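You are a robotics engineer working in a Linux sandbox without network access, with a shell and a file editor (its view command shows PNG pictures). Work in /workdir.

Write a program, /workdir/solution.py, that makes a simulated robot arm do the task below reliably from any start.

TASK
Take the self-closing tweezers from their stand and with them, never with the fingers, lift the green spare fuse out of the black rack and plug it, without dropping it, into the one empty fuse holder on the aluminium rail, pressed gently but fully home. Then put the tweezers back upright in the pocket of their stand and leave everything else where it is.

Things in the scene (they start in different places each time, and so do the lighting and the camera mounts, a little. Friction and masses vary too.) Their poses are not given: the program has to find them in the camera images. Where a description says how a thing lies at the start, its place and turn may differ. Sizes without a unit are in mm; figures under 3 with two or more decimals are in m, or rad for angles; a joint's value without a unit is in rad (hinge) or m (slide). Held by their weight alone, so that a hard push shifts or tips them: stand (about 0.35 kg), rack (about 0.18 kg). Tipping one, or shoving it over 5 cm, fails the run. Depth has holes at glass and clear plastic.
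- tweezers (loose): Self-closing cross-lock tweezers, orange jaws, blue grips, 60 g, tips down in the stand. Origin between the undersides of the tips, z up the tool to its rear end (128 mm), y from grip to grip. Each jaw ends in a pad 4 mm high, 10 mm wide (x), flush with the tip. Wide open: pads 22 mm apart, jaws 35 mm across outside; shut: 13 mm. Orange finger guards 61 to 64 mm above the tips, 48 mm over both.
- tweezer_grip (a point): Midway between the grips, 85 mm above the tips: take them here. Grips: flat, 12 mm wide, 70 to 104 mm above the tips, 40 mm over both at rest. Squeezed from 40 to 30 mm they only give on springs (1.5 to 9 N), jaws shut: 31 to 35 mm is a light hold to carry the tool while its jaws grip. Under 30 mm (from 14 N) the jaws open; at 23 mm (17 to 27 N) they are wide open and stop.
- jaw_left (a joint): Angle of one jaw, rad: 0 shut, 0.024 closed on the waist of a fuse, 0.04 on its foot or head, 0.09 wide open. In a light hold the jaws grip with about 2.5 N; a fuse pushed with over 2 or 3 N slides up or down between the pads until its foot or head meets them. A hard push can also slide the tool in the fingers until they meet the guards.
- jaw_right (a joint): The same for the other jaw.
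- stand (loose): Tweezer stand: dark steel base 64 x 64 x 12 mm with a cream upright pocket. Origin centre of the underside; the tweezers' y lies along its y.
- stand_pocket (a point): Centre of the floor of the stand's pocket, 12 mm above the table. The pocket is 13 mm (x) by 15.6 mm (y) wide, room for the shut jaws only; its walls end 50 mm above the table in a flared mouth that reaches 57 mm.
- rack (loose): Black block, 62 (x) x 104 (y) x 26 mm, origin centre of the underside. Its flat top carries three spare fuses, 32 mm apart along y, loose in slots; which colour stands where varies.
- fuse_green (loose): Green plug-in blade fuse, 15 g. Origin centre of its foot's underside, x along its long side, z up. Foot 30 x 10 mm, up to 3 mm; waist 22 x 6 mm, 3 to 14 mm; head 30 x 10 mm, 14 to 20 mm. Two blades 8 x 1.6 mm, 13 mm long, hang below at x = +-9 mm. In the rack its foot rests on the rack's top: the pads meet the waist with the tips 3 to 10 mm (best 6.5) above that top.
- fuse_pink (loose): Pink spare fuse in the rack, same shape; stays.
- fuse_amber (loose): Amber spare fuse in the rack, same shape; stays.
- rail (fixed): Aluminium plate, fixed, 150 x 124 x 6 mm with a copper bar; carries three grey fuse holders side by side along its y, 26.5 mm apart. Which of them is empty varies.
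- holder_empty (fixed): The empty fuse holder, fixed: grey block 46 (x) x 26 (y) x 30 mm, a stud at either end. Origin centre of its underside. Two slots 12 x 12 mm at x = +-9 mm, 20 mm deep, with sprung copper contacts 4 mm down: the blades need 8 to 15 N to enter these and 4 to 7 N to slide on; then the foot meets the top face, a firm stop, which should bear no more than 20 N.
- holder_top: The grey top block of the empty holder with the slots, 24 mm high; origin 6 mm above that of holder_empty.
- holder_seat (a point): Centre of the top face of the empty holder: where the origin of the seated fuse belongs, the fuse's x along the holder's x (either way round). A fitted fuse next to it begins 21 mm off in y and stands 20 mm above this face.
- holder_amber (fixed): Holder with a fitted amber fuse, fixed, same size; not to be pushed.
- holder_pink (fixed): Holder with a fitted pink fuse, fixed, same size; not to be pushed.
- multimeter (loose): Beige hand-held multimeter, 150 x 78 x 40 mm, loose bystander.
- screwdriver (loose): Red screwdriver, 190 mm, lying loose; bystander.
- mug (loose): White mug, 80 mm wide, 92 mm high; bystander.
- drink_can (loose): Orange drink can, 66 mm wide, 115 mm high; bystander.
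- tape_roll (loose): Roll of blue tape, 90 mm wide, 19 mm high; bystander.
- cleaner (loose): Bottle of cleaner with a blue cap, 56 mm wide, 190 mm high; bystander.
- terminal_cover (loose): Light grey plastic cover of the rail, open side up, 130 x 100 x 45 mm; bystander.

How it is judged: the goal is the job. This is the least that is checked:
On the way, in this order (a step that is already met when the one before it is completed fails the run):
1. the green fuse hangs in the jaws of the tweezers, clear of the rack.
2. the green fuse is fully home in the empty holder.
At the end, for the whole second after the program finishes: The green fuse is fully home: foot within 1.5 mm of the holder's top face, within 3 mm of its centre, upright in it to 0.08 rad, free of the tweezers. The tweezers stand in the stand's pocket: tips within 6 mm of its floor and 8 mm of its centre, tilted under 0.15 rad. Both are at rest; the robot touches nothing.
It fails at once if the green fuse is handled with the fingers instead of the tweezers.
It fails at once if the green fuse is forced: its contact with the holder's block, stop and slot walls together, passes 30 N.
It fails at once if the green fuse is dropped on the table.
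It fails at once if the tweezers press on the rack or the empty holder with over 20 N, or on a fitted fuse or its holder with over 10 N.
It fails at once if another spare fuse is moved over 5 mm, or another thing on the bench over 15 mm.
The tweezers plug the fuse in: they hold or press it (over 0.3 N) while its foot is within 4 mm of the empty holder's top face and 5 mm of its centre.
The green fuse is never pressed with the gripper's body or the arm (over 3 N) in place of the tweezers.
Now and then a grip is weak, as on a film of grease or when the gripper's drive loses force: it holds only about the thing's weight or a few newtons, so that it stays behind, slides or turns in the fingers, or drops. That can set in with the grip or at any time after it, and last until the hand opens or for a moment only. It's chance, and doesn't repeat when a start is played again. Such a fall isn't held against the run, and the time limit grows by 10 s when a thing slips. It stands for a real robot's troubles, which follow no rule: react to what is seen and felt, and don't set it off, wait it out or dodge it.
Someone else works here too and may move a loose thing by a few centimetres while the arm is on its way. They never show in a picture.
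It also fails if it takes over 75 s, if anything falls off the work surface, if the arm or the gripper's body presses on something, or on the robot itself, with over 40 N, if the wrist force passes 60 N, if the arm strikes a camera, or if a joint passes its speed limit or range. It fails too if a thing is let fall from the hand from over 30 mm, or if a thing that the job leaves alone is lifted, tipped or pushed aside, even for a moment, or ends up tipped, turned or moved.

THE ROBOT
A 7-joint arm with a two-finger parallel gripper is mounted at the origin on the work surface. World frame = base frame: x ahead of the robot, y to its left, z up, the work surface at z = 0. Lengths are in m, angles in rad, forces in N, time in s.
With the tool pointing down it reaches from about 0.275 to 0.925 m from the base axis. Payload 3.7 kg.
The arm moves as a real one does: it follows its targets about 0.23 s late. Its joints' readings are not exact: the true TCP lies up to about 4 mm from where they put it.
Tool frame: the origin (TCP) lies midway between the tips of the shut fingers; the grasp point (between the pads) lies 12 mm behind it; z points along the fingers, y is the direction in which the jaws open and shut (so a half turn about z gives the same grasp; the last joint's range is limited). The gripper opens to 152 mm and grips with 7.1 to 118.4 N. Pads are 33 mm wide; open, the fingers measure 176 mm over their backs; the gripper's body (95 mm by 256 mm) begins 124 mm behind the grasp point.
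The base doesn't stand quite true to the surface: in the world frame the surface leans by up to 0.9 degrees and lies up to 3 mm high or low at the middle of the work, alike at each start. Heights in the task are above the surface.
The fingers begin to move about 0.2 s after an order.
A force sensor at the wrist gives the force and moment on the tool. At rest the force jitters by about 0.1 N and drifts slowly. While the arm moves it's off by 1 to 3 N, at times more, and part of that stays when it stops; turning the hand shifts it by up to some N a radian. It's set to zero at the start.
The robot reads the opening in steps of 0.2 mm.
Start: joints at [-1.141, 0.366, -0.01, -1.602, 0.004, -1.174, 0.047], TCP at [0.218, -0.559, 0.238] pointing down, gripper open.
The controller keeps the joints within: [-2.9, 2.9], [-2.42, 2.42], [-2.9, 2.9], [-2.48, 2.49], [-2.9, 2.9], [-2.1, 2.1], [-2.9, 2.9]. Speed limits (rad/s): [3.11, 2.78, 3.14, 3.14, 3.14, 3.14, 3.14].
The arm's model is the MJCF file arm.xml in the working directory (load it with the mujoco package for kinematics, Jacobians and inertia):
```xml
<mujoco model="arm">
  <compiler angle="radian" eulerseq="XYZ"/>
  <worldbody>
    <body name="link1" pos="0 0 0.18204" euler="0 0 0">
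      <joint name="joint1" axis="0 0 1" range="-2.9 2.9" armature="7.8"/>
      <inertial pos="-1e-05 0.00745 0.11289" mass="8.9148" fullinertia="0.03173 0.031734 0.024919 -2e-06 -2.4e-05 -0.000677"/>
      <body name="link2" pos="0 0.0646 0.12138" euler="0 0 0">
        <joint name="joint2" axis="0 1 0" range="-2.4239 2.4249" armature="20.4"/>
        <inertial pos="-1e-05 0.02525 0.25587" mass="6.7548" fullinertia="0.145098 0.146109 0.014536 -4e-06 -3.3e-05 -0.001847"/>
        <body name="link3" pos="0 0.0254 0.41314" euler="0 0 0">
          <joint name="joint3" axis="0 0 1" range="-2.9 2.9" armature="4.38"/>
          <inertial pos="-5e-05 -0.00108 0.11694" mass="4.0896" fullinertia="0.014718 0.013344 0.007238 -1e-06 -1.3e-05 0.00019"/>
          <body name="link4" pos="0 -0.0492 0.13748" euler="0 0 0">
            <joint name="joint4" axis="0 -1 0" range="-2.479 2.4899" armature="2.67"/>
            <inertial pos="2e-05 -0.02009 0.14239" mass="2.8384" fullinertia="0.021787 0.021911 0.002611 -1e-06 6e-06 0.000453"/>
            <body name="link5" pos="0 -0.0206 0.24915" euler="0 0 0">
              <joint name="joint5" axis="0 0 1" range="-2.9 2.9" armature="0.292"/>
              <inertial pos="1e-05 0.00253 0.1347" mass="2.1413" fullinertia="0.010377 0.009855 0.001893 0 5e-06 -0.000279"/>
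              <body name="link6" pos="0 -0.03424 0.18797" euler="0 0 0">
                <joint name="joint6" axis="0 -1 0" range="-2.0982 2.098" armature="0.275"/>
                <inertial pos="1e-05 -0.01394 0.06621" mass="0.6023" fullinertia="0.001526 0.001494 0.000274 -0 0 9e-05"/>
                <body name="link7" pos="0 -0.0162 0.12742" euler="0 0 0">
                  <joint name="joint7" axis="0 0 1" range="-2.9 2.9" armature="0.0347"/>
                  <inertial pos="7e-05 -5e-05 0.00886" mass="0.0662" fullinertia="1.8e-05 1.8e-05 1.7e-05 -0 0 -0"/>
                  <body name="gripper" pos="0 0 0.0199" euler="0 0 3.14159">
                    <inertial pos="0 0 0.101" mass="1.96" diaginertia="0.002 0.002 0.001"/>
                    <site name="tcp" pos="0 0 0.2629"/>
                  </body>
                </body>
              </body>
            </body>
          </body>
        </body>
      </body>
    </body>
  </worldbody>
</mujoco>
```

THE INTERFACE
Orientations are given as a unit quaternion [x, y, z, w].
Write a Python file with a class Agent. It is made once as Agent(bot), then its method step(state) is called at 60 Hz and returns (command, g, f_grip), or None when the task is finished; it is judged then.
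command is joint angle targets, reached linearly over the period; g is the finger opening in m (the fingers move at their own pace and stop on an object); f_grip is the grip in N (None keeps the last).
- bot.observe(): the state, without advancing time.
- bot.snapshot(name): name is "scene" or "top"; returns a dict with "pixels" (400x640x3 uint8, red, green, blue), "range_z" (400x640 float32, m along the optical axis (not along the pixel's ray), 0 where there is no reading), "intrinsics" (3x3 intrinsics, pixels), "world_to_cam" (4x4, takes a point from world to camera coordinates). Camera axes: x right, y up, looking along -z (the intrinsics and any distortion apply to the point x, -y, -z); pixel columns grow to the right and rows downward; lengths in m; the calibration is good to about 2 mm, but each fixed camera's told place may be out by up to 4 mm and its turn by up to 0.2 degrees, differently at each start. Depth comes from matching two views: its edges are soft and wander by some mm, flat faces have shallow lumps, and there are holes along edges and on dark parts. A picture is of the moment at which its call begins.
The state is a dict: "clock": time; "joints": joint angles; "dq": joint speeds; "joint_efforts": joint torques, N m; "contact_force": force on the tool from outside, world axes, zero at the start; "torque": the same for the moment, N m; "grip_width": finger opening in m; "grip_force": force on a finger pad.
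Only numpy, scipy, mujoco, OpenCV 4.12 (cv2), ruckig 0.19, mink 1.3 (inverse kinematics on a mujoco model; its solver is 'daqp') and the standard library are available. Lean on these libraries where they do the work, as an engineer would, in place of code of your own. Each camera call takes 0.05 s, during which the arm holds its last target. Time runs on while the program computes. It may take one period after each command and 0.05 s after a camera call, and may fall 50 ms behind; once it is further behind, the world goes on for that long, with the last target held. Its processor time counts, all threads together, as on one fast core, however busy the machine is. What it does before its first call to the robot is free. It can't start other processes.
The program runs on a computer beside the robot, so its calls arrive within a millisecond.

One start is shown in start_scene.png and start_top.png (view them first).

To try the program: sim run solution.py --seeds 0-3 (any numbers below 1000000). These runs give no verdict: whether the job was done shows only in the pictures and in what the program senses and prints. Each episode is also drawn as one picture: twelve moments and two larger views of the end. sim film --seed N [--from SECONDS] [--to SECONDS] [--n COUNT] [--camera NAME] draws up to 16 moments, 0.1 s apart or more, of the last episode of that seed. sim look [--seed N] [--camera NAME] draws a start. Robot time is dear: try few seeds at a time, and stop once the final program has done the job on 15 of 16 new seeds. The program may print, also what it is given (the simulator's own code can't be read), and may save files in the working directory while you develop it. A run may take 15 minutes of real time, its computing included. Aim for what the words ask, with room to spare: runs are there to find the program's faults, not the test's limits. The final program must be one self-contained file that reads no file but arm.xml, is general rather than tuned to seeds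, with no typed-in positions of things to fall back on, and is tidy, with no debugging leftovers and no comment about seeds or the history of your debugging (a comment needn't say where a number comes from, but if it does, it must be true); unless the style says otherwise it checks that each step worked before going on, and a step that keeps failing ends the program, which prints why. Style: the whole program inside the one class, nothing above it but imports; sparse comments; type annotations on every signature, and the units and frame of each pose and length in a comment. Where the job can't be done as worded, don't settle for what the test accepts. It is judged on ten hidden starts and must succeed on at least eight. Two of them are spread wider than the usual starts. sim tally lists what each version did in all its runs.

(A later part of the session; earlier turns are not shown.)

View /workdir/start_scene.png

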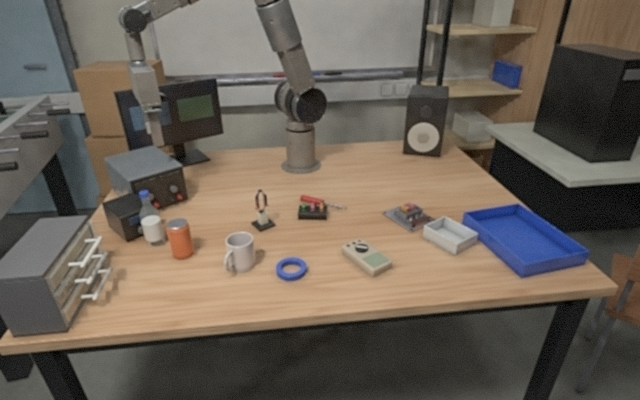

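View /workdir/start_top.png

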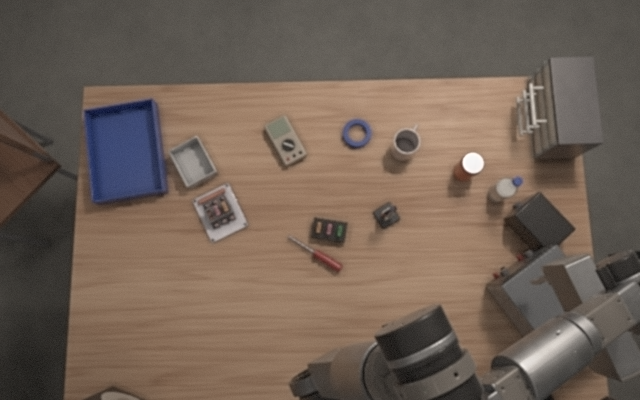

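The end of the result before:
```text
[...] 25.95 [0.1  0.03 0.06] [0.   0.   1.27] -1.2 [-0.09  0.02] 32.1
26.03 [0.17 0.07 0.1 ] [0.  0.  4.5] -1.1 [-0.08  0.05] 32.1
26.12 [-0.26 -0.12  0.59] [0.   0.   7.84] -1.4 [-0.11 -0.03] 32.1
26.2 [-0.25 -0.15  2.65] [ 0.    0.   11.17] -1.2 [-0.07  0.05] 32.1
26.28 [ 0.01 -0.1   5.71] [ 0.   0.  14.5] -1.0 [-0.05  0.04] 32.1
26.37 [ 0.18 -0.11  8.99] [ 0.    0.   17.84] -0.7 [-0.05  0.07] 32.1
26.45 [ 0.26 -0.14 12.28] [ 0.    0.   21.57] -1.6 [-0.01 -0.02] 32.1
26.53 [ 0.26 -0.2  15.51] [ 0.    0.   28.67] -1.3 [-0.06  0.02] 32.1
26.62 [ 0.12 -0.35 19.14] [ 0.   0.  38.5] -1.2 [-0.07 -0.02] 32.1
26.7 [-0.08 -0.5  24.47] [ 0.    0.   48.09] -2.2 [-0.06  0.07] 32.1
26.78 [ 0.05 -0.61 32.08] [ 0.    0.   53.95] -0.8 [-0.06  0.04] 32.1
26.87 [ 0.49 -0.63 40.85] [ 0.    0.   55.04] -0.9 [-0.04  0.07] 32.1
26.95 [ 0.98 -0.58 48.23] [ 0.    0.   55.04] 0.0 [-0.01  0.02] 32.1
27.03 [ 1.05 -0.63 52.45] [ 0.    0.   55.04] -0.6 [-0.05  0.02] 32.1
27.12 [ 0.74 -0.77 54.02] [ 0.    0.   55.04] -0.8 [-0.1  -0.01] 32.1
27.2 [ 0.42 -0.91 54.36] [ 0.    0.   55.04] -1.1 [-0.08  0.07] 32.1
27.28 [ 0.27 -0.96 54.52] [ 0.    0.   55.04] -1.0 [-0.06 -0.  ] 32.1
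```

```bash
cd /workdir && sed -i "s/s.places\['rail'\]+\[0,.003,0\]/s.places['rail']+[0,-.0045,0]/; s/s.places\['rail'\]+\[.005,0,0\]/s.places['rail']+[-.004,0,0]/" dev/inj.py
mk(){ printf "import sys;sys.path.insert(0,'/workdir/dev')\nimport inj\nclass Agent(inj.Base):\n    inj=$2\n" > dev/i_$1.py; }
mk a "('missy','stand1')"; mk b "('missx','rackx')"
(sim run dev/i_a.py --seeds 16 > /tmp/a.txt 2>&1 &  sim run dev/i_b.py --seeds 17 > /tmp/b.txt 2>&1 & sim run dev/i_d.py --seeds 18 > /tmp/d.txt 2>&1 & sim run dev/i_e.py --seeds 19 > /tmp/e.txt 2>&1 & wait); cat /tmp/a.txt /tmp/b.txt /tmp/d.txt /tmp/e.txt; python dev/ins.py 4
```

View /workdir/pics/a.png

```text
seed 16: ran (48.46 s, 2.76 s of it while the program computed)
  peaks (forces smoothed over 0.04 s; joint_speed as a share of its limit): {'wrist_N': 12.88, 'joint_speed': 0.35}
  printed:
    ID 1799217589.643737
    [0.2] locate rack [660.33 -84.89   0.18] [8.53 5.74 0.  ] 0 0
    [0.2] locate rail [405.68 193.12   0.18] [10.18  5.39  0.  ] 0 1
    [0.2] locate stand [ 543.   -293.54   -0.2 ] [7.43 5.38 0.  ] 0 1
    [0.2] INJECT missy
    [4.9] refine stand [ 550.71 -288.18   -0.2 ] [ 0.29 -0.01  0.  ] 0.13
    [4.9] sight hand stand [-1.    1.35  1.5 ] 0.05
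    [6.3] refine stand [ 550.76 -287.86   -0.2 ] [0.34 0.31 0.  ] 0.15
    [8.9] lower True z 14.03 F 11.0 gf 5.75 o [-1.02  1.31  1.22] [0. 0. 0. 0.] 0.0
    [8.9] HEIGHT innov -1.53 raw -0.31
    [11.0] grip 32.3 6.98
    [14.8] sight fuse rack [-0.62  0.98  0.95] 0.07
    [14.8] refine rack [668.75 -79.85   0.18] [-0.11 -0.7   0.  ] 0.09
    [19.4] grip 32.1 5.96
    [20.9] sight fuse rack [ 0.37 -0.18 -0.58] 0.03
    [23.9] sight fuse rail [-1.08 -2.82  0.76] 0.03
    [26.9] lower True z 44.73 F 5.5 gf 5.88 o [-2.94 -0.79  0.08] [-0.02 -1.02 -0.11 -3.  ] 5.9
    [29.2] lower True z 39.93 F 12.8 gf 5.95 o [-2.94 -0.79  0.08] [-0.02 -1.02 -0.11 -3.  ] 0.0
    [31.3] grip 23.4 25.22
    [32.5] sight fuse rail [-0.62  1.76  2.06] 0.13
    [32.7] seated [1.31 0.17] 0.15
    [32.7] INJECT stand1
    [36.1] sight fuse stand [ 0.8  -0.91 -1.17] 0.07
    [36.1] refine stand [ 546.67 -285.27   -0.2 ] [21.25 -7.11  0.  ] 0.36
    36.1 s: looking for the stand again
    [38.2] locate stand [ 544.01 -294.16   -0.19] [5.71 6.56 0.  ] 0 1
    [41.5] sight fuse stand [ 1.12 -1.78 -1.43] 0.07
    [41.5] refine stand [ 550.21 -287.36   -0.19] [0.5  0.24 0.  ] 0.14
    [45.3] lower True z 11.54 F 5.3 gf 7.05 o [-3.49  0.62 -0.32] [ 1.03 -1.47 -0.24 -3.  ] 8.3
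    [46.9] standing [-0.01  0.04] 0.12
    Done at 46.9 s
seed 16 drawn, picture: /workdir/pics/film_46_16.png
1 run
seed 17: ran (57.93 s, 2.78 s of it while the program computed)
  peaks (forces smoothed over 0.04 s; joint_speed as a share of its limit): {'wrist_N': 13.32, 'joint_speed': 0.35}
  printed:
    ID 1799217589.655964
    [0.2] locate rack [591.62 -39.82   0.11] [ 2.42 -1.87  0.  ] 1 0
    [0.2] locate rail [523.31 286.31  -0.13] [ 1.98 -2.76  0.  ] 1 1
    [0.2] locate stand [ 447.88 -353.32   -0.16] [ 3.94 -3.45  0.  ] 1 1
    [0.2] INJECT rackx
    [0.2] INJECT missx
    [4.8] refine stand [ 452.17 -356.82   -0.16] [ 0.35 -0.05  0.  ] 0.12
    [4.8] sight hand stand [-1.02  6.75 -0.65] 0.07
    [6.2] refine stand [ 452.3  -356.58   -0.16] [0.48 0.18 0.  ] 0.14
    [8.6] lower True z 14.79 F 10.7 gf 5.36 o [-0.81  6.63 -0.46] [0. 0. 0. 0.] 0.0
    [8.6] HEIGHT innov -2.29 raw -2.76
    [10.7] grip 32.3 6.93
    [14.7] sight fuse rack [-0.79 -1.66  0.99] 0.08
    [14.7] refine rack [596.15 -42.56   0.11] [-17.88  -0.86   0.  ] 0.12
    14.7 s: looking for the rack again
    [16.7] locate rack [591.7  -39.95   0.11] [ 2.3  -2.33  0.  ] 1 1
    [19.9] sight fuse rack [-0.73  0.34  1.22] 0.04
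    [19.9] refine rack [593.73 -42.76   0.11] [-0.28 -0.47  0.  ] 0.06
    [24.6] grip 32.1 5.82
    [25.9] sight fuse rack [-0.66  0.3   1.11] 0.05
    [28.9] sight fuse rail [-1.73 -2.88  1.13] 0.03
    [31.4] lower True z 47.81 F 6.0 gf 5.74 o [-4.27  2.7  -2.01] [ 0.44 -1.3  -0.13 -3.  ] 5.8
    31.4 s: the blades stopped on the top face
    [35.2] lower True z 48.04 F 5.5 gf 5.74 o [-4.27  2.7  -2.01] [ 0.44 -1.3  -0.13 -3.  ] 5.8
    35.2 s: the blades stopped on the top face
    [44.0] lower True z 36.9 F 12.2 gf 5.74 o [-4.27  2.7  -2.01] [ 0.44 -1.3  -0.13 -3.  ] 0.0
    [46.0] grip 23.5 27.14
    [47.2] sight fuse rail [-0.77  0.03  1.34] 0.03
    [47.4] seated [ 0.08 -2.88] 0.11
    [51.1] sight fuse stand [-0.43  0.35  0.66] 0.06
    [51.1] refine stand [ 453.44 -356.65   -0.16] [1.62 0.11 0.  ] 0.13
    [54.8] lower True z 12.32 F 6.6 gf 6.9 o [-3.58  5.97 -2.52] [ 0.13  0.29  0.11 -3.  ] 6.2
    [56.4] standing [ 0.02 -0.02] 0.16
    Done at 56.4 s
seed 17 drawn, picture: /workdir/pics/film_43_17.png
1 run
seed 18: ran (62.56 s, 3.06 s of it while the program computed)
  peaks (forces smoothed over 0.04 s; joint_speed as a share of its limit): {'wrist_N': 13.04, 'joint_speed': 0.37}
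  printed:
    ID 1799217589.634994
    [0.2] locate rack [607.55  -2.59   0.23] [-0.57  1.58  0.  ] -1 0
    [0.2] locate rail [520.94 249.01   0.1 ] [0.46 2.78 0.  ] -1 0
    [0.2] locate stand [ 532.27 -176.83   -0.47] [-0.97  4.11  0.  ] -1 0
    [4.8] refine stand [ 530.83 -173.51   -0.47] [-0.47 -0.78  0.  ] 0.2
    [4.8] sight hand stand [ 1.11  3.08 -2.68] 0.09
    [6.2] refine stand [ 530.51 -172.44   -0.47] [-0.79  0.29  0.  ] 0.27
    [9.0] lower True z 14.43 F 10.9 gf 5.13 o [ 1.24  3.02 -2.14] [0. 0. 0. 0.] 0.0
    [9.0] HEIGHT innov -1.93 raw -4.07
    [9.0] INJECT slide
    [10.9] grip 32.3 7.22
    [15.0] sight fuse rack [ 1.12  2.6  -1.55] 0.32
    [15.0] sight fuse rack [0.11 4.43 0.21] 0.15
    15.0 s: the tweezers hang 18 mm low, -0.08 rad askew
    [18.7] sight fuse stand [-1.54  1.79  2.47] 0.06
    [18.7] refine stand [ 531.61 -174.02   -0.47] [ 0.32 -1.3   0.  ] 0.27
    [22.7] lower True z 12.02 F 7.1 gf 7.07 o [-0.17  3.19 -3.84] [-1.06  0.96  0.    0.  ] 17.6
    [24.3] standing [ 0.05 -0.07] 0.13
    [25.3] refine stand [ 529.98 -173.52   -0.47] [-1.31 -0.79  0.  ] 0.21
    [25.3] sight hand stand [-0.62 -1.11  1.41] 0.09
    [26.6] refine stand [ 530.09 -172.33   -0.47] [-1.21  0.4   0.  ] 0.27
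    [29.7] lower True z 12.88 F 10.2 gf 4.57 o [-0.93  2.66 -3.8 ] [0. 0. 0. 0.] 0.0
    [29.7] HEIGHT innov -0.38 raw -4.17
    [31.6] grip 32.3 7.07
    [35.5] sight fuse rack [-0.79 -1.21  1.15] 0.05
    [35.5] refine rack [606.43  -0.28   0.23] [-0.55  0.74  0.  ] 0.16
    [39.7] grip 32.1 5.93
    [41.0] sight fuse rack [-1.1   0.07  1.78] 0.06
    [44.0] sight fuse rail [ 0.69 -0.62 -1.52] 0.05
    [49.1] lower True z 40.06 F 12.2 gf 5.79 o [-0.79  2.94 -4.01] [-0.09 -0.28  0.16 -3.  ] 0.0
    [51.1] grip 23.5 27.08
    [52.3] sight fuse rail [-0.82 -1.04  0.9 ] 0.05
    [52.5] seated [1.95 0.26] 0.12
    [55.7] sight fuse stand [ 0.22  0.3  -0.42] 0.07
    [55.7] refine stand [ 531.11 -173.85   -0.47] [-0.18 -1.12  0.  ] 0.28
    [59.4] lower True z 12.59 F 5.2 gf 6.93 o [-1.05  2.61 -3.96] [-0.23  0.28  0.43 -3.  ] 8.3
    [61.0] standing [ 0.03 -0.06] 0.12
    Done at 61.0 s
seed 18 drawn, picture: /workdir/pics/film_44_18.png
1 run
seed 19: ran (43.03 s, 3.07 s of it while the program computed)
  peaks (forces smoothed over 0.04 s; joint_speed as a share of its limit): {'wrist_N': 13.42, 'joint_speed': 0.33}
  printed:
    ID 1799217589.642823
    [0.2] locate rack [465.79  52.97  -0.06] [-3.85 -2.05  0.  ] -1 0
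    [0.2] locate rail [619.52 232.35   0.15] [-3.04 -1.13  0.  ] -1 -1
    [0.2] locate stand [ 516.33 -293.41   -0.53] [-3.3  -4.61  0.  ] -1 -1
    [4.7] refine stand [ 513.36 -298.01   -0.53] [0.34 0.   0.  ] 0.12
    [4.7] sight hand stand [-2.88  7.48  3.35] 0.12
    [6.1] refine stand [ 512.12 -297.53   -0.53] [-0.91  0.49  0.  ] 0.21
    [9.0] lower True z 13.48 F 10.6 gf 5.27 o [-2.84  7.29  2.75] [0. 0. 0. 0.] 0.0
    [9.0] HEIGHT innov -0.98 raw 1.77
    [9.0] INJECT tilt
    [11.1] grip 32.3 7.04
    [15.1] sight fuse rack [-0.52 -3.3   0.35] 0.16
    [15.1] refine rack [461.    50.73  -0.06] [-0.94 -0.19  0.  ] 0.1
    [19.1] grip 32.1 6.01
    [20.4] sight fuse rack [-0.86 -0.21  1.54] 0.05
    [23.2] sight fuse rail [-0.75 -2.86 -0.11] 0.03
    [29.0] lower True z 40.03 F 13.4 gf 6.02 o [-1.05  3.1   1.91] [ 9.87 -1.07 -0.5  -3.  ] 0.0
    [31.2] grip 23.4 25.95
    [32.4] sight fuse rail [-3.84 -4.61  4.02] 0.12
    [32.4] sight fuse rail [-1.62 -5.1   0.21] 0.12
    32.4 s: the tweezers hang 3 mm low, 0.00 rad askew
    [33.3] seated [ 0.12 -0.78] 0.25
    [36.6] sight fuse stand [-0.61  4.32 -0.09] 0.08
    [36.6] refine stand [ 515.6  -298.2    -0.53] [ 2.57 -0.18  0.  ] 0.19
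    [39.9] lower True z 19.15 F 8.4 gf 6.91 o [1.17 7.68 1.99] [ 7.58  2.91  0.38 -3.  ] 2.5
    [41.5] standing [ 0.03 -0.  ] 0.13
    Done at 41.5 s
seed 19 drawn, picture: /workdir/pics/film_45_19.png
1 run
589.634994 green rel nbrs x,y [-0.54 -0.73]
589.642823 green rel nbrs x,y [-3.48 -0.34]
589.643737 green rel nbrs x,y [-2.35 -0.35]
589.655964 green rel nbrs x,y [-1.71  1.15]
```

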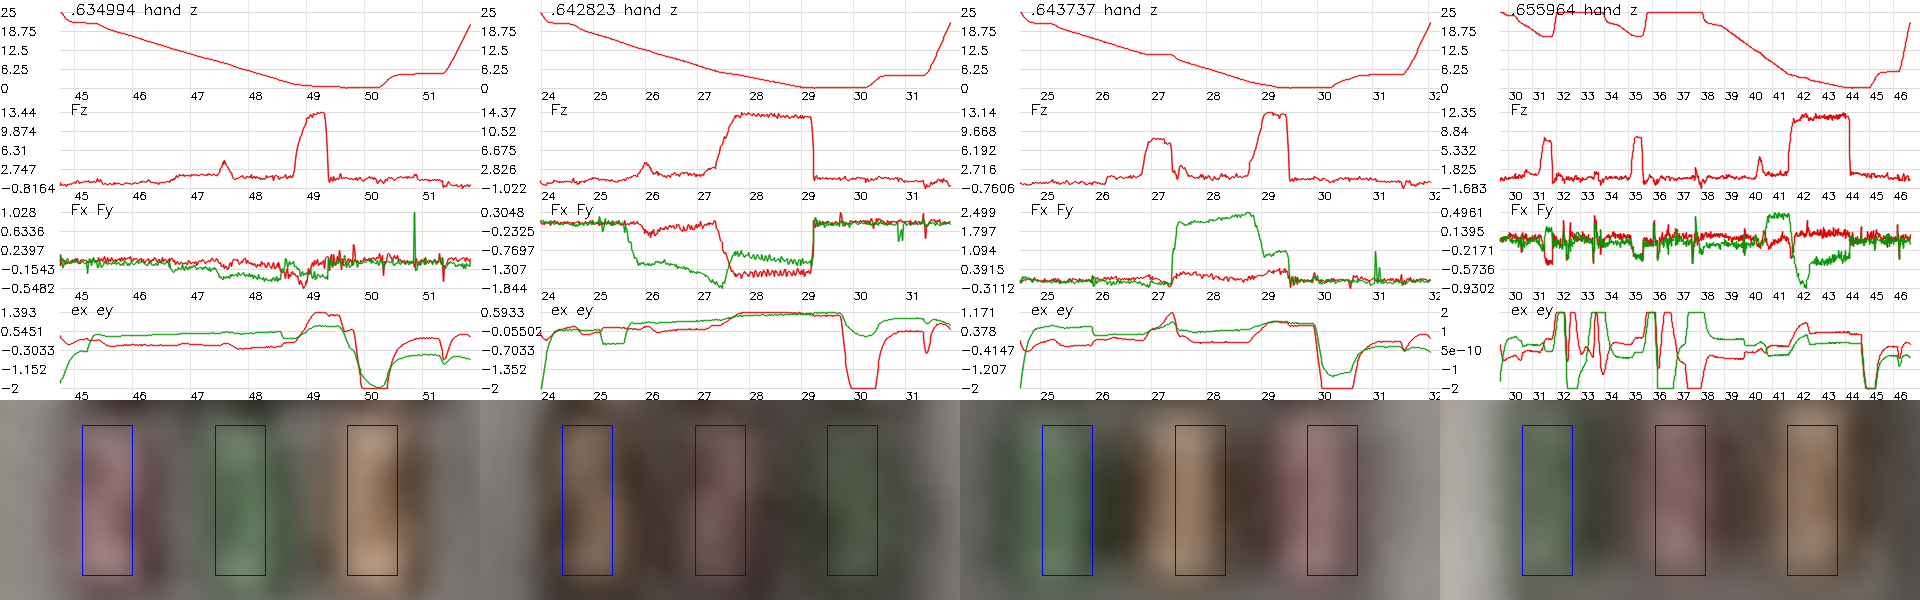

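```bash
cd /workdir && cat > /tmp/e.py <<'E'
exec(open('dev/ed.py').read())
between('        self.covariance[:9, :9] = (np.kron','        # The guards','')
rep('''            self._locate(name, top, scene)

''','''            self._locate(name, top, scene)
        # The cameras' error (m) is common to all places, the arm's turns with its bearing, some is local.
        arm = np.vstack([self._pose(0, 0, 0, np.arctan2(y, x))[:3, :3] for x, y, _ in map(self.places.get, self.THINGS)])
        self.covariance[:9, :9] = (np.kron(np.ones((3, 3)), np.eye(3) * 0.0028 ** 2) + arm @ arm.T * 0.0025 ** 2
                                   + np.kron(np.eye(3), np.diag([0.0009, 0.0014, 0.0007]) ** 2))

''')
save()
E
python /tmp/e.py; cat > /tmp/t.py <<'E'
import sys;sys.path.insert(0,'/workdir/dev');sys.path.insert(0,'/workdir')
from vw import *
np.set_printoptions(precision=2,suppress=True,linewidth=200)
for f in sorted(glob.glob('data/run_*')):
  L,V=load(f[9:-4]);a=agent(V[-1]);o=a.error[:9].reshape(3,3)*1e3
  b=np.array([np.arctan2(*a.places[n][1::-1]) for n in a.THINGS]);print(f[-11:-4],b,o[:,0],o[:,1])
E
python /tmp/t.py; python -m pyflakes solution.py 2>&1 | head; awk 'length>120{print FILENAME": "FNR": "length}' solution.py
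```

```text
.775945 [-0.03  0.6  -0.4 ] [-0.29 -0.36  0.04] [4.87 4.49 4.7 ]
.777079 [-0.13  0.45 -0.4 ] [-2.66 -2.69 -1.95] [7.66 5.61 7.72]
.634994 [-0.    0.45 -0.32] [-1.35 -1.06 -1.05] [4.59 2.51 2.61]
.642823 [ 0.11  0.36 -0.52] [0.63 0.4  1.17] [3.31 1.33 7.68]
.643737 [-0.13  0.44 -0.5 ] [-3.55 -4.11 -3.49] [ 1.04 -0.39  0.62]
.655964 [-0.07  0.5  -0.67] [-3.94 -4.43 -3.58] [3.86 2.74 5.97]
solution.py: 553: 122
solution.py: 597: 121
solution.py: 723: 124
solution.py: 735: 122
```

```bash
cd /workdir && cat > /tmp/e.py <<'E'
exec(open('dev/ed.py').read())
rep('0.036, 0.170','0.036, 0.210')
rep('''        return not slipped or self._report(f"the tweezers hang {self.slid * 1e3:.0f} mm low, {self.turned:.2f} rad askew")
''','''        if slipped:
            self._report(f"the tweezers hang {self.slid * 1e3:.0f} mm low and {self.turned:.2f} rad askew")
        return not slipped
''')
rep('''        arm = np.vstack([self._pose(0, 0, 0, np.arctan2(y, x))[:3, :3] for x, y, _ in map(self.places.get, self.THINGS)])
''','''        bearings = [np.arctan2(self.places[name][1], self.places[name][0]) for name in self.THINGS]
        arm = np.vstack([self._pose(0, 0, 0, bearing)[:3, :3] for bearing in bearings])
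''')
rep('''        sums = [cv2.GaussianBlur(np.bincount(index, weights, np.prod(shape)).reshape(shape).astype(np.float32), (0, 0), 0.9)
''','''        sums = [self._blur(np.bincount(index, weights, np.prod(shape)).reshape(shape).astype(np.float32), 0.9)
''')
rep('''                cv2.fillConvexPoly(plan, hull, (min(tops[k], ceiling) * 1e3, 30 * (parts[k][0] == "dark")), cv2.LINE_8, 4)
''','''                value = min(tops[k], ceiling) * 1e3, 30 * (parts[k][0] == "dark")
                cv2.fillConvexPoly(plan, hull, value, cv2.LINE_8, 4)
''')
save()
E
python /tmp/e.py; awk 'length>120{print FILENAME": "FNR": "length}' solution.py
python - <<'E'
import ast,re
s=open('/workdir/solution.py').read();t=ast.parse(s)
for n in ast.walk(t):
    if isinstance(n,ast.FunctionDef):
        if n.returns is None or any(a.annotation is None and a.arg!='self' for a in n.args.args):print('ann',n.name)
        if len(re.findall(r'\b'+n.name+r'\b',s))<2:print('unused',n.name)
        st={x.id for x in ast.walk(n) if isinstance(x,ast.Name) and isinstance(x.ctx,ast.Store)}|{a.arg for a in n.args.args}
        ld={x.id for x in ast.walk(n) if isinstance(x,ast.Name) and isinstance(x.ctx,ast.Load)}
        if st-ld-{'_'}:print(n.name,st-ld-{'_'})
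for k in set(re.findall(r'\b[A-Z_]{3,}\b',s))|set(re.findall(r'self\.(\w+)',s)):
    if len(re.findall(r'\b'+k+r'\b',s))<2:print('once',k)
E
sim run solution.py --seeds 100-107
```

```text
unused __init__
once BORDER_REPLICATE
once MORPH_ELLIPSE
once TCP
once TM_SQDIFF
seed 100: ran (44.07 s, 2.33 s of it while the program computed)
  peaks (forces smoothed over 0.04 s; joint_speed as a share of its limit): {'wrist_N': 11.48, 'joint_speed': 0.31}
  printed:
    Done at 42.7 s
seed 101: ran (53.63 s, 2.31 s of it while the program computed)
  peaks (forces smoothed over 0.04 s; joint_speed as a share of its limit): {'wrist_N': 13.99, 'joint_speed': 0.29}
  printed:
    28.4 s: the blades stopped on the top face
    32.5 s: the blades stopped on the top face
    Done at 52.2 s
seed 102: ran (43.37 s, 2.33 s of it while the program computed)
  peaks (forces smoothed over 0.04 s; joint_speed as a share of its limit): {'wrist_N': 12.19, 'joint_speed': 0.37}
  printed:
    Done at 42.0 s
seed 103: ran (43.65 s, 2.33 s of it while the program computed)
  peaks (forces smoothed over 0.04 s; joint_speed as a share of its limit): {'wrist_N': 14.38, 'joint_speed': 0.58}
  printed:
    Done at 42.2 s
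seed 104: ran (44.47 s, 2.28 s of it while the program computed)
  peaks (forces smoothed over 0.04 s; joint_speed as a share of its limit): {'wrist_N': 14.4, 'joint_speed': 0.36}
  printed:
    Done at 43.1 s
seed 105: ran (44.97 s, 2.15 s of it while the program computed)
  peaks (forces smoothed over 0.04 s; joint_speed as a share of its limit): {'wrist_N': 14.69, 'joint_speed': 0.34}
  printed:
    Done at 43.6 s
seed 106: ran (43.65 s, 2.3 s of it while the program computed)
  peaks (forces smoothed over 0.04 s; joint_speed as a share of its limit): {'wrist_N': 14.62, 'joint_speed': 0.41}
  printed:
    Done at 42.2 s
seed 107: ran (44.76 s, 2.38 s of it while the program computed)
  peaks (forces smoothed over 0.04 s; joint_speed as a share of its limit): {'wrist_N': 12.67, 'joint_speed': 0.4}
  printed:
    Done at 43.4 s
seed 100 drawn, picture: /workdir/pics/film_54_100.png
seed 101 drawn, picture: /workdir/pics/film_54_101.png
seed 102 drawn, picture: /workdir/pics/film_54_102.png
seed 103 drawn, picture: /workdir/pics/film_54_103.png
seed 104 drawn, picture: /workdir/pics/film_54_104.png
seed 105 drawn, picture: /workdir/pics/film_54_105.png
seed 106 drawn, picture: /workdir/pics/film_54_106.png
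seed 107 drawn, picture: /workdir/pics/film_54_107.png
8 run
```

```bash
cd /workdir && sim run solution.py --seeds 108-115; sim tally | tail -8
```

```text
seed 108: ran (44.74 s, 2.17 s of it while the program computed)
  peaks (forces smoothed over 0.04 s; joint_speed as a share of its limit): {'wrist_N': 15.26, 'joint_speed': 0.34}
  printed:
    Done at 43.3 s
seed 109: ran (43.56 s, 2.27 s of it while the program computed)
  peaks (forces smoothed over 0.04 s; joint_speed as a share of its limit): {'wrist_N': 16.06, 'joint_speed': 0.35}
  printed:
    Done at 42.2 s
seed 110: ran (44.13 s, 2.43 s of it while the program computed)
  peaks (forces smoothed over 0.04 s; joint_speed as a share of its limit): {'wrist_N': 13.12, 'joint_speed': 0.31}
  printed:
    Done at 42.7 s
seed 111: ran (43.76 s, 2.19 s of it while the program computed)
  peaks (forces smoothed over 0.04 s; joint_speed as a share of its limit): {'wrist_N': 13.21, 'joint_speed': 0.44}
  printed:
    Done at 42.4 s
seed 112: ran (44.38 s, 2.25 s of it while the program computed)
  peaks (forces smoothed over 0.04 s; joint_speed as a share of its limit): {'wrist_N': 14.14, 'joint_speed': 0.41}
  printed:
    Done at 43.0 s
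seed 113: ran (50.27 s, 2.28 s of it while the program computed)
  peaks (forces smoothed over 0.04 s; joint_speed as a share of its limit): {'wrist_N': 18.88, 'joint_speed': 0.33}
  printed:
    29.8 s: the blades stopped on the contacts
    Done at 48.9 s
seed 114: ran (44.37 s, 2.38 s of it while the program computed)
  peaks (forces smoothed over 0.04 s; joint_speed as a share of its limit): {'wrist_N': 15.77, 'joint_speed': 0.45}
  printed:
    Done at 43.0 s
seed 115: ran (57.74 s, 3.91 s of it while the program computed)
  peaks (forces smoothed over 0.04 s; joint_speed as a share of its limit): {'wrist_N': 12.64, 'joint_speed': 0.51}
  printed:
    6.9 s: looking for the stand again
    35.6 s: the blades stopped on the top face
    Done at 56.3 s
seed 108 drawn, picture: /workdir/pics/film_62_108.png
seed 109 drawn, picture: /workdir/pics/film_62_109.png
seed 110 drawn, picture: /workdir/pics/film_62_110.png
seed 111 drawn, picture: /workdir/pics/film_62_111.png
seed 112 drawn, picture: /workdir/pics/film_62_112.png
seed 113 drawn, picture: /workdir/pics/film_62_113.png
seed 114 drawn, picture: /workdir/pics/film_62_114.png
seed 115 drawn, picture: /workdir/pics/film_62_115.png
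8 run
version 8, dev/wrap.py: 8 runs, on seeds 6-13; peak wrist force 22 N, highest fall 2 mm, largest shift of a thing to be left alone 0 mm
version 9, dev/i_a.py: 1 runs, on seeds 14; peak wrist force 13 N, highest fall 2 mm, largest shift of a thing to be left alone 0 mm
version 10, dev/i_b.py: 1 runs, on seeds 15; peak wrist force 16 N, highest fall 2 mm, largest shift of a thing to be left alone 0 mm
version 11, dev/i_e.py: 1 runs, on seeds 19; peak wrist force 13 N, highest fall 2 mm, largest shift of a thing to be left alone 0 mm
version 12, dev/i_a.py: 1 runs, on seeds 16; peak wrist force 13 N, highest fall 2 mm, largest shift of a thing to be left alone 0 mm
version 13, dev/i_b.py: 1 runs, on seeds 17; peak wrist force 13 N, highest fall 2 mm, largest shift of a thing to be left alone 0 mm
version 14, dev/i_d.py: 1 runs, on seeds 18; peak wrist force 13 N, highest fall 2 mm, largest shift of a thing to be left alone 0 mm
version 15, solution.py as it stands: 16 runs, on seeds 100-115; peak wrist force 19 N, highest fall 4 mm, largest shift of a thing to be left alone 0 mm
```

```bash
cd /workdir && python - <<'E'
import cv2,glob,numpy as np
fs=sorted(glob.glob('pics/film_54_1*.png')+glob.glob('pics/film_62_1*.png'),key=lambda f:f[-7:])
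for k in (0,1):
    o=[]
    for f in fs[8*k:8*k+8]:
        im=cv2.imread(f);c=cv2.resize(im[825:985,740:1090],None,fx=2.7,fy=2.7,interpolation=cv2.INTER_CUBIC);cv2.putText(c,f[-7:-4],(5,25),0,.9,(0,255,255),2);o.append(c)
    cv2.imwrite(f'pics/end{k}.png',np.vstack([np.hstack(o[i:i+2]) for i in range(0,8,2)]))
E
sim film --seed 115 --from 0 --to 8 --n 6 --camera top
```

View /workdir/pics/end0.png

View /workdir/pics/end1.png

```text
picture: /workdir/pics/part_2_115.png
```

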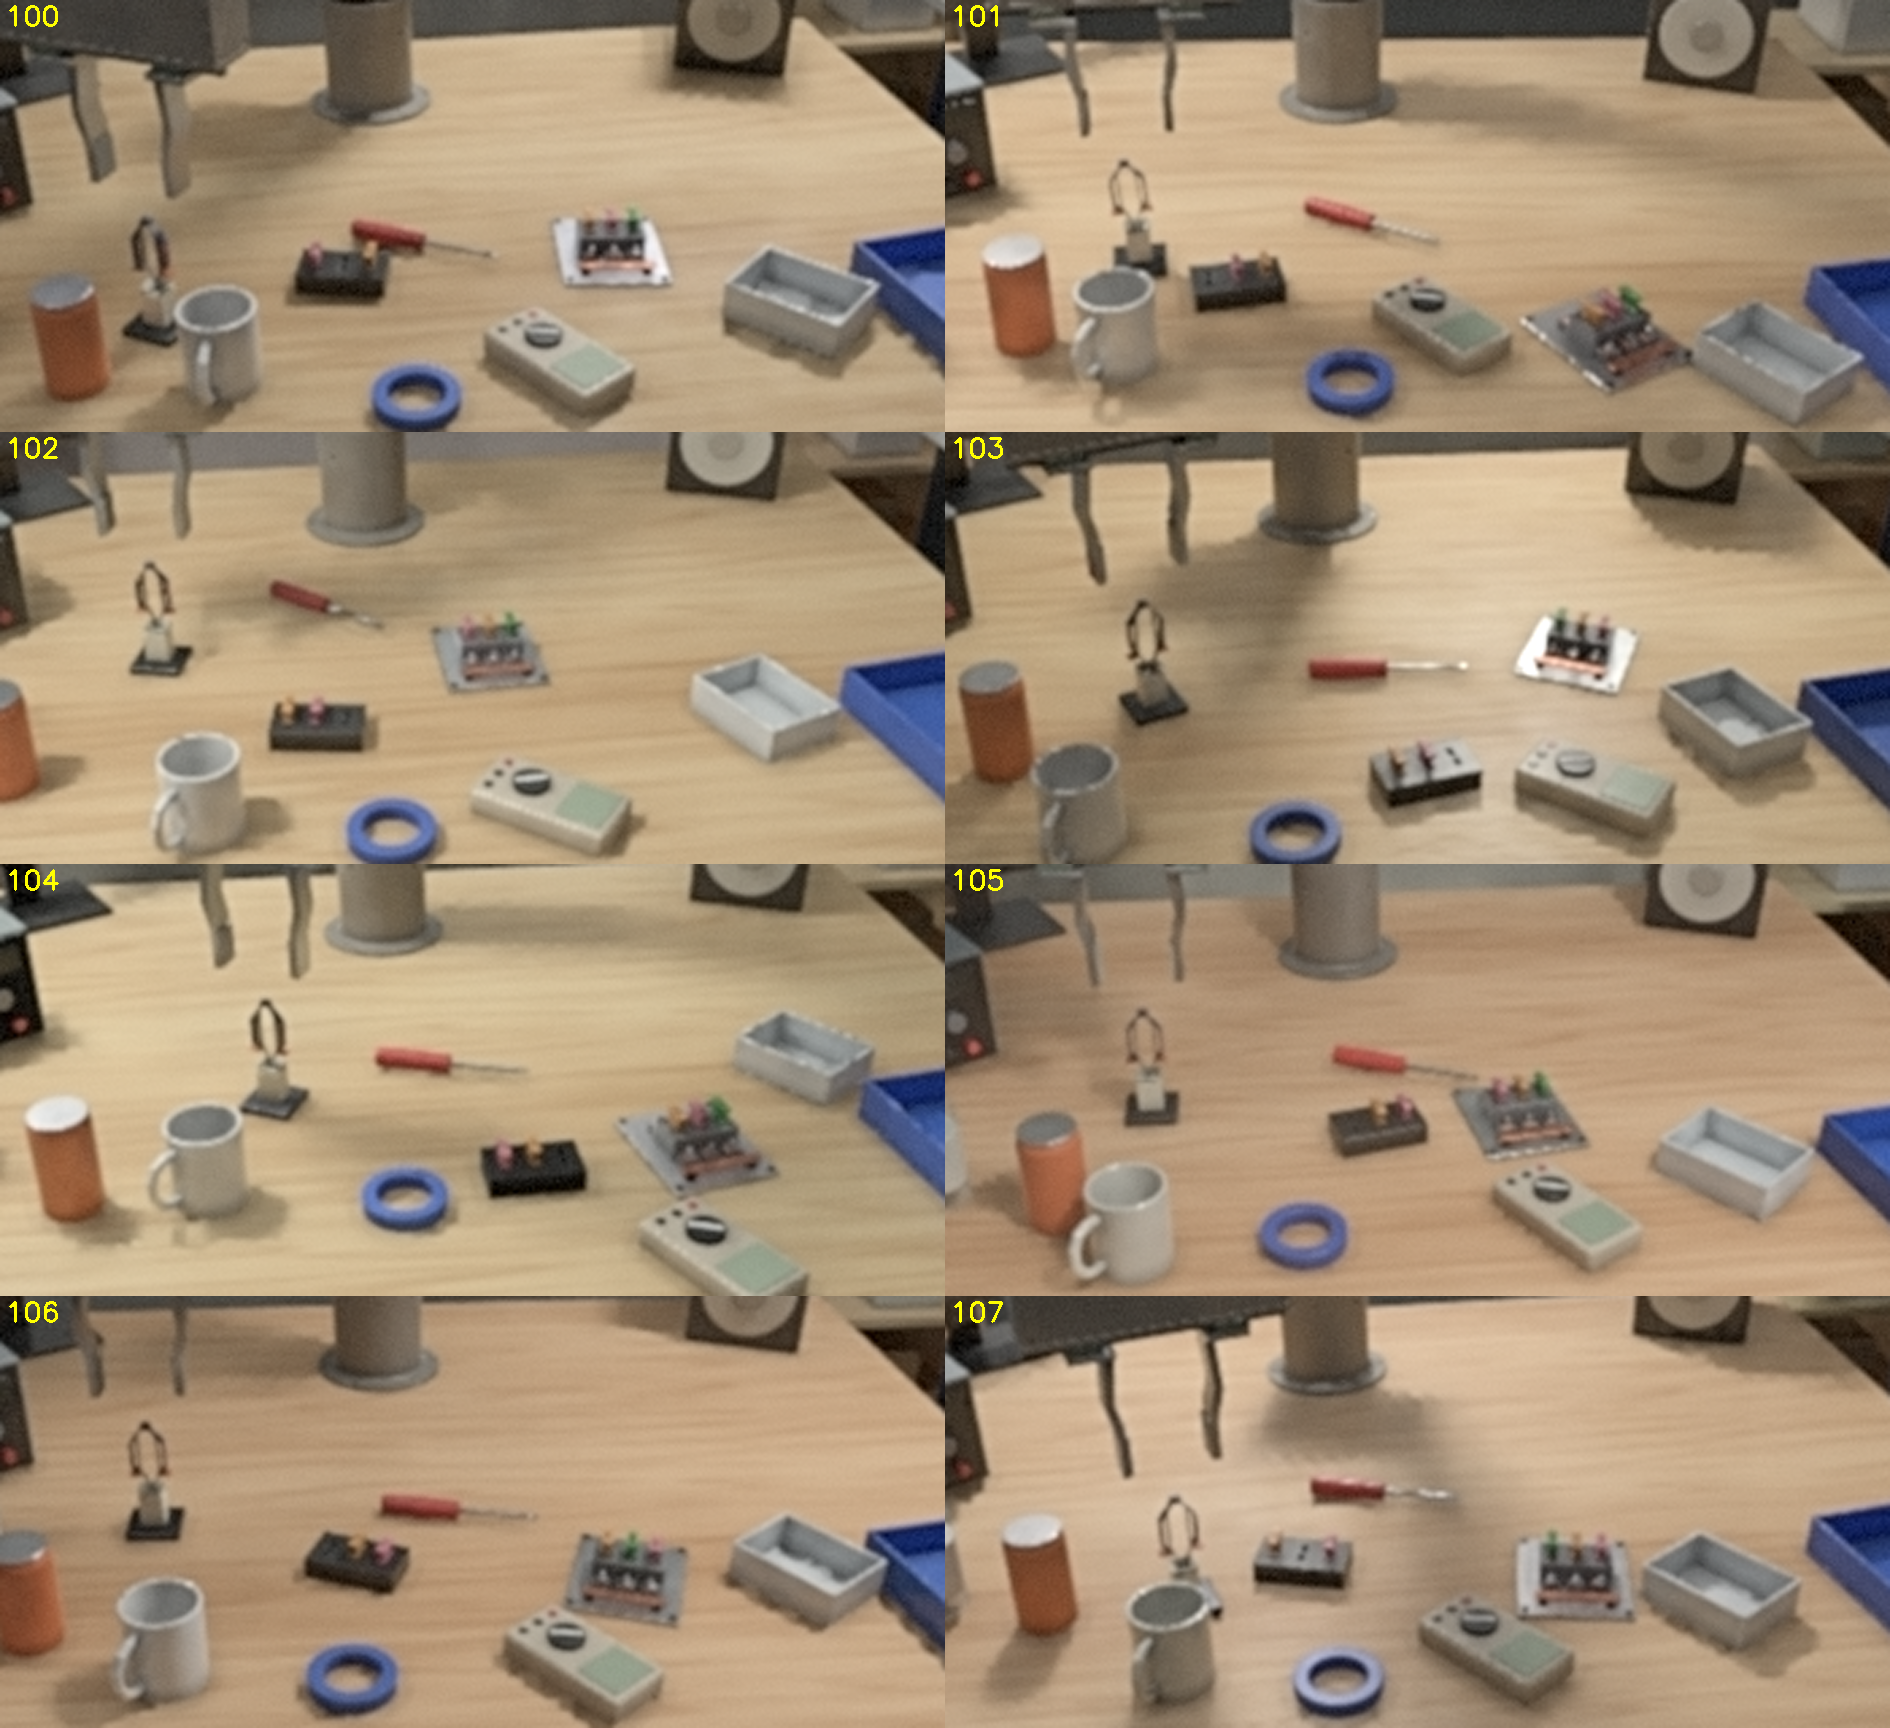

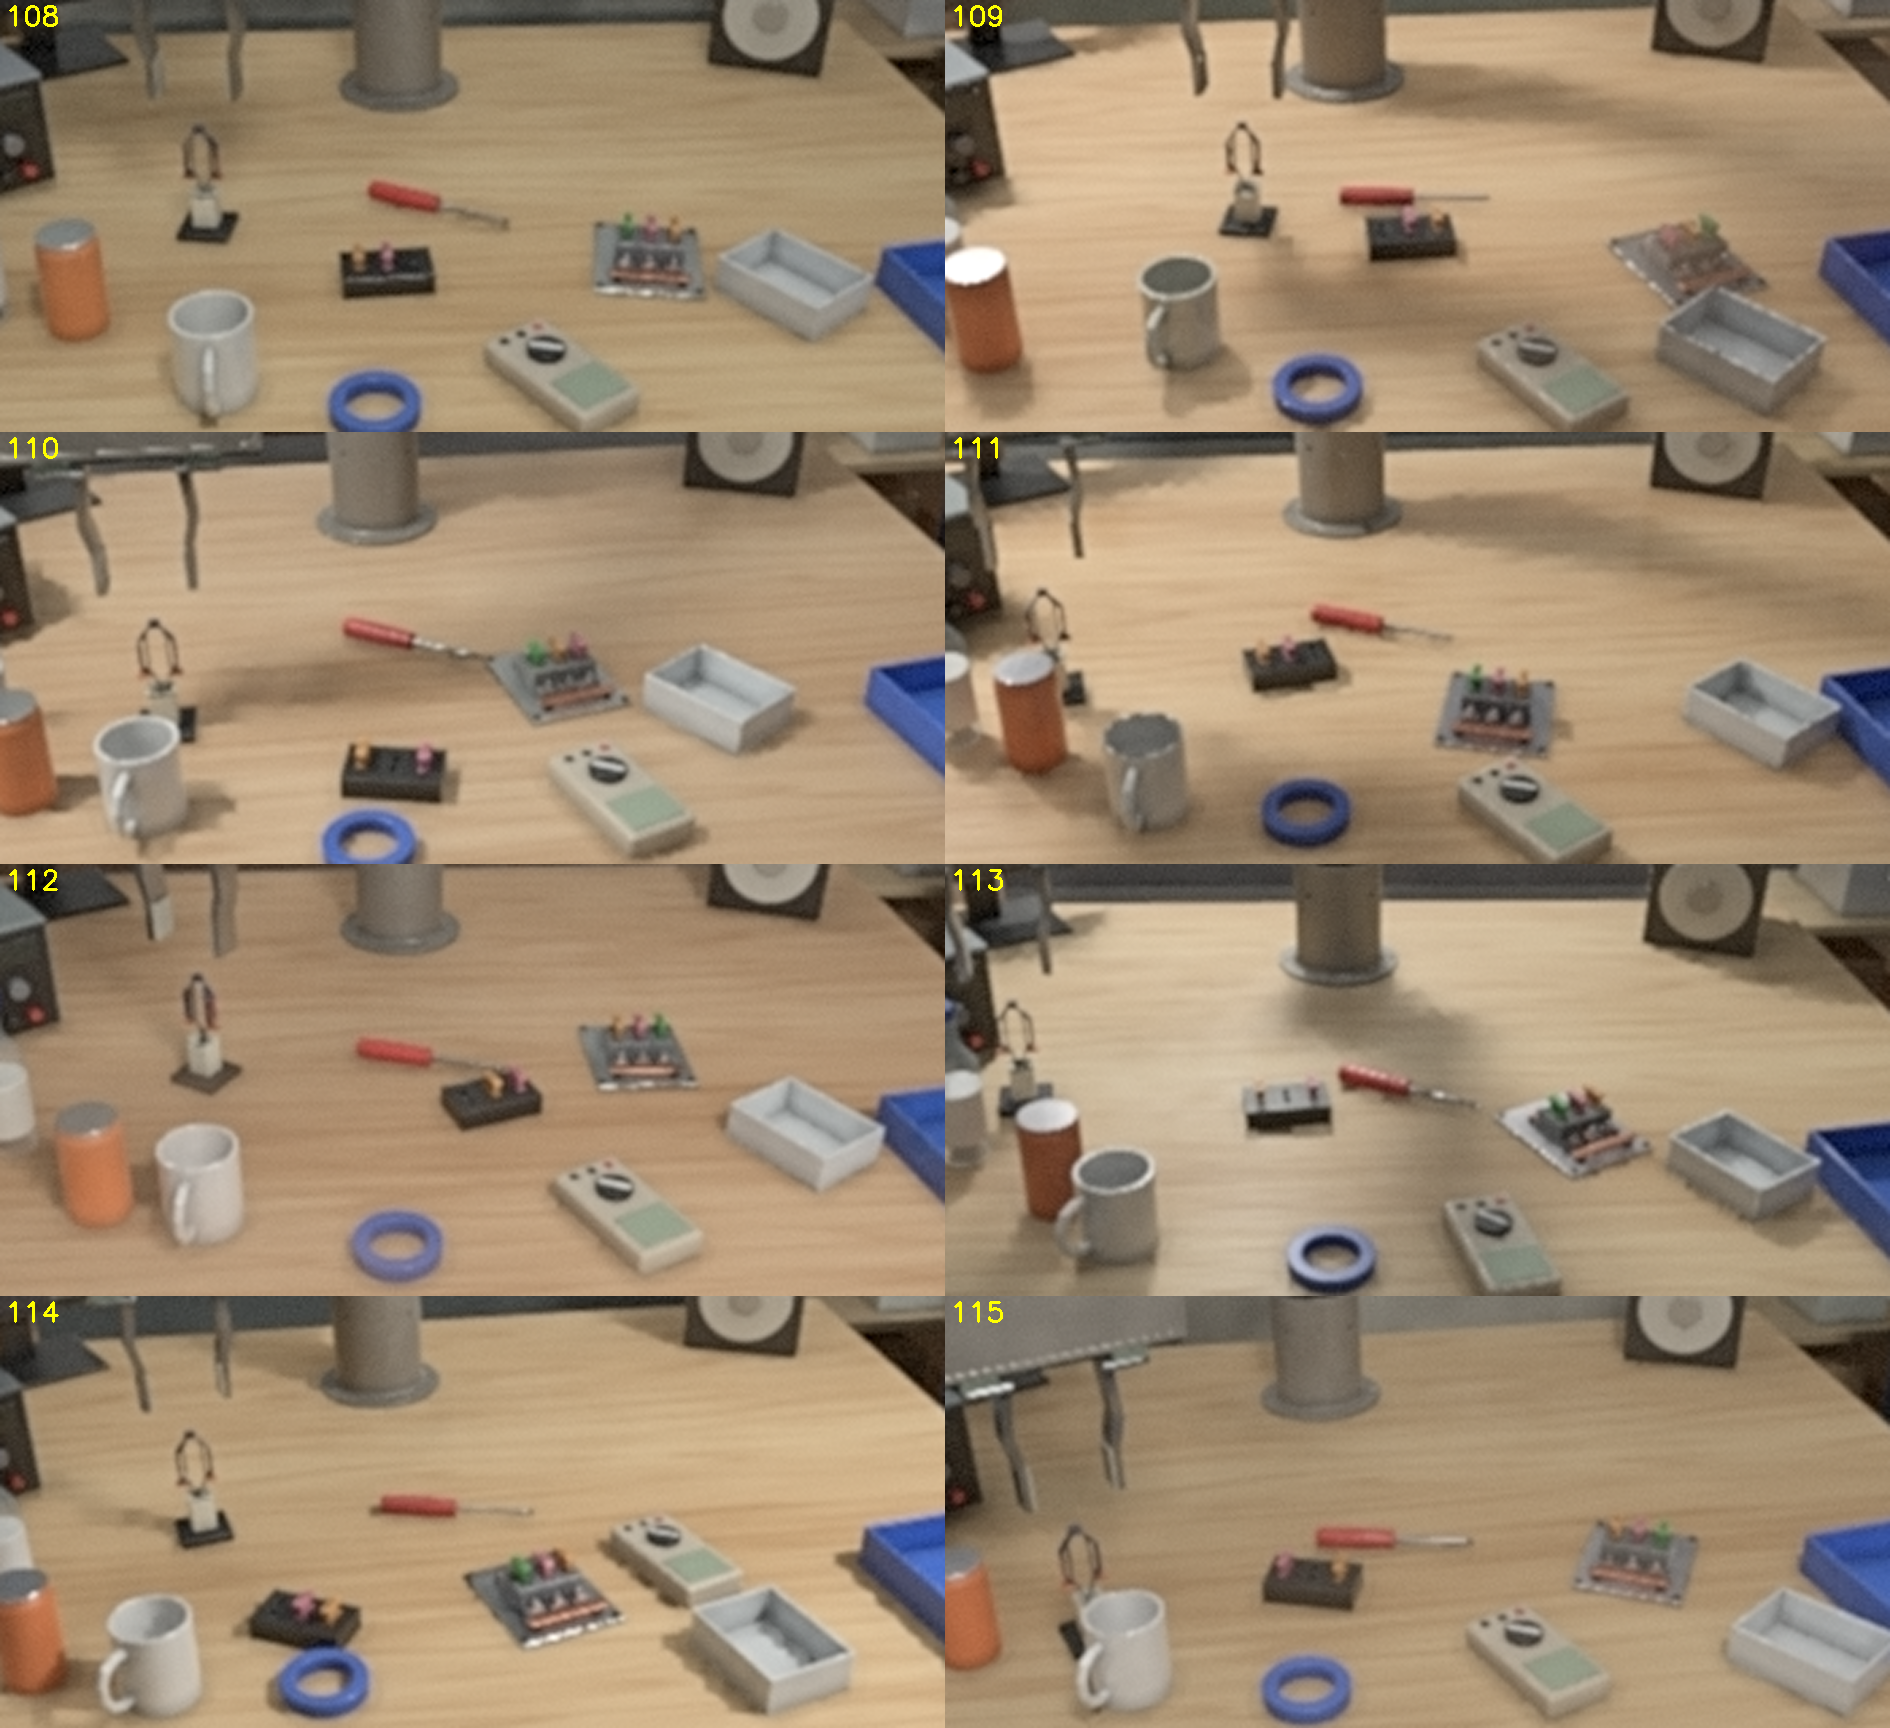

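View /workdir/pics/part_2_115.png

```bash
cd /workdir && python - <<'E'
import cv2,numpy as np
im=cv2.imread('pics/film_62_115.png');a=cv2.resize(im[0:225,0:300],None,fx=4,fy=4,interpolation=cv2.INTER_CUBIC);b=cv2.resize(im[450:675,900:1200],None,fx=4,fy=4,interpolation=cv2.INTER_CUBIC)
cv2.imwrite('pics/b.png',np.hstack([a[250:650,200:700],b[250:650,200:700]]))
E
grep -n -i -E "seed|debug|todo|open\(" solution.py; sim tally | tail -1
```

View /workdir/pics/b.png

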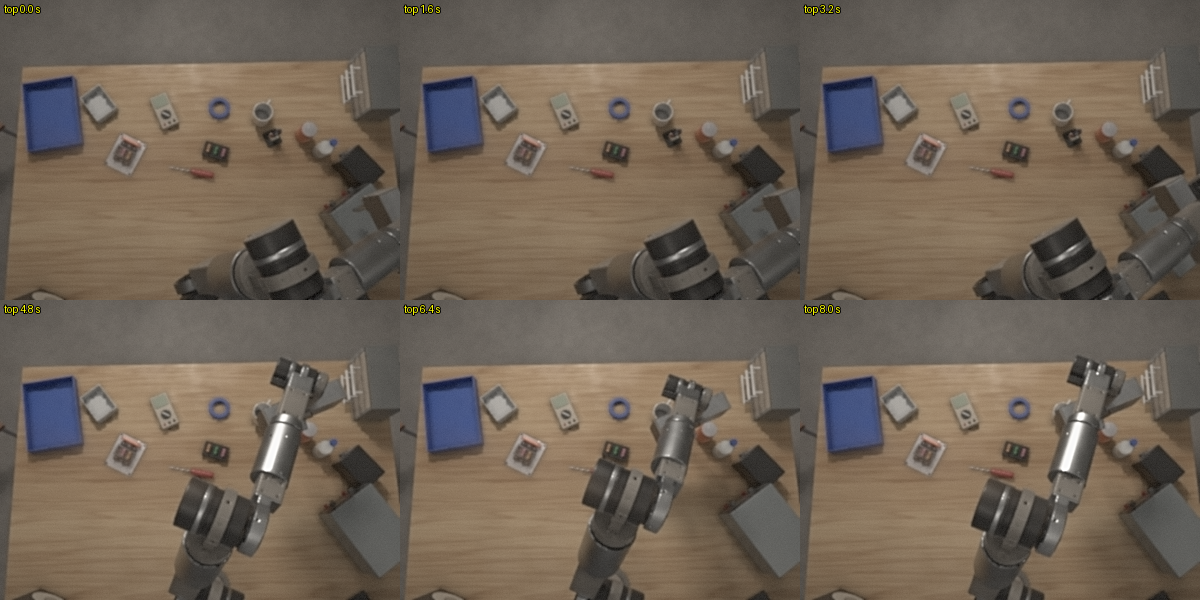

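```text
148:        if not self._sight_tool("rack", view) or not self._jaws_open():
168:            if self._jaws_open():
243:        if not self._jaws_open():
306:    def _jaws_open(self) -> bool:
version 15, solution.py as it stands: 16 runs, on seeds 100-115; peak wrist force 19 N, highest fall 4 mm, largest shift of a thing to be left alone 0 mm
```

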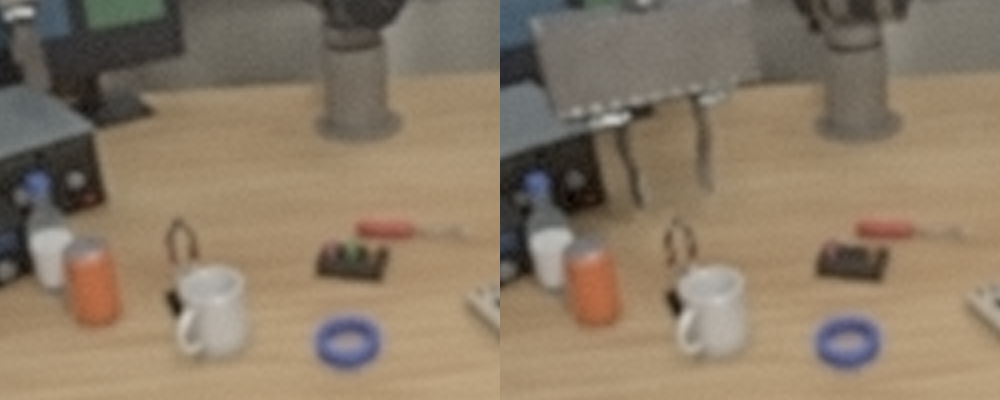

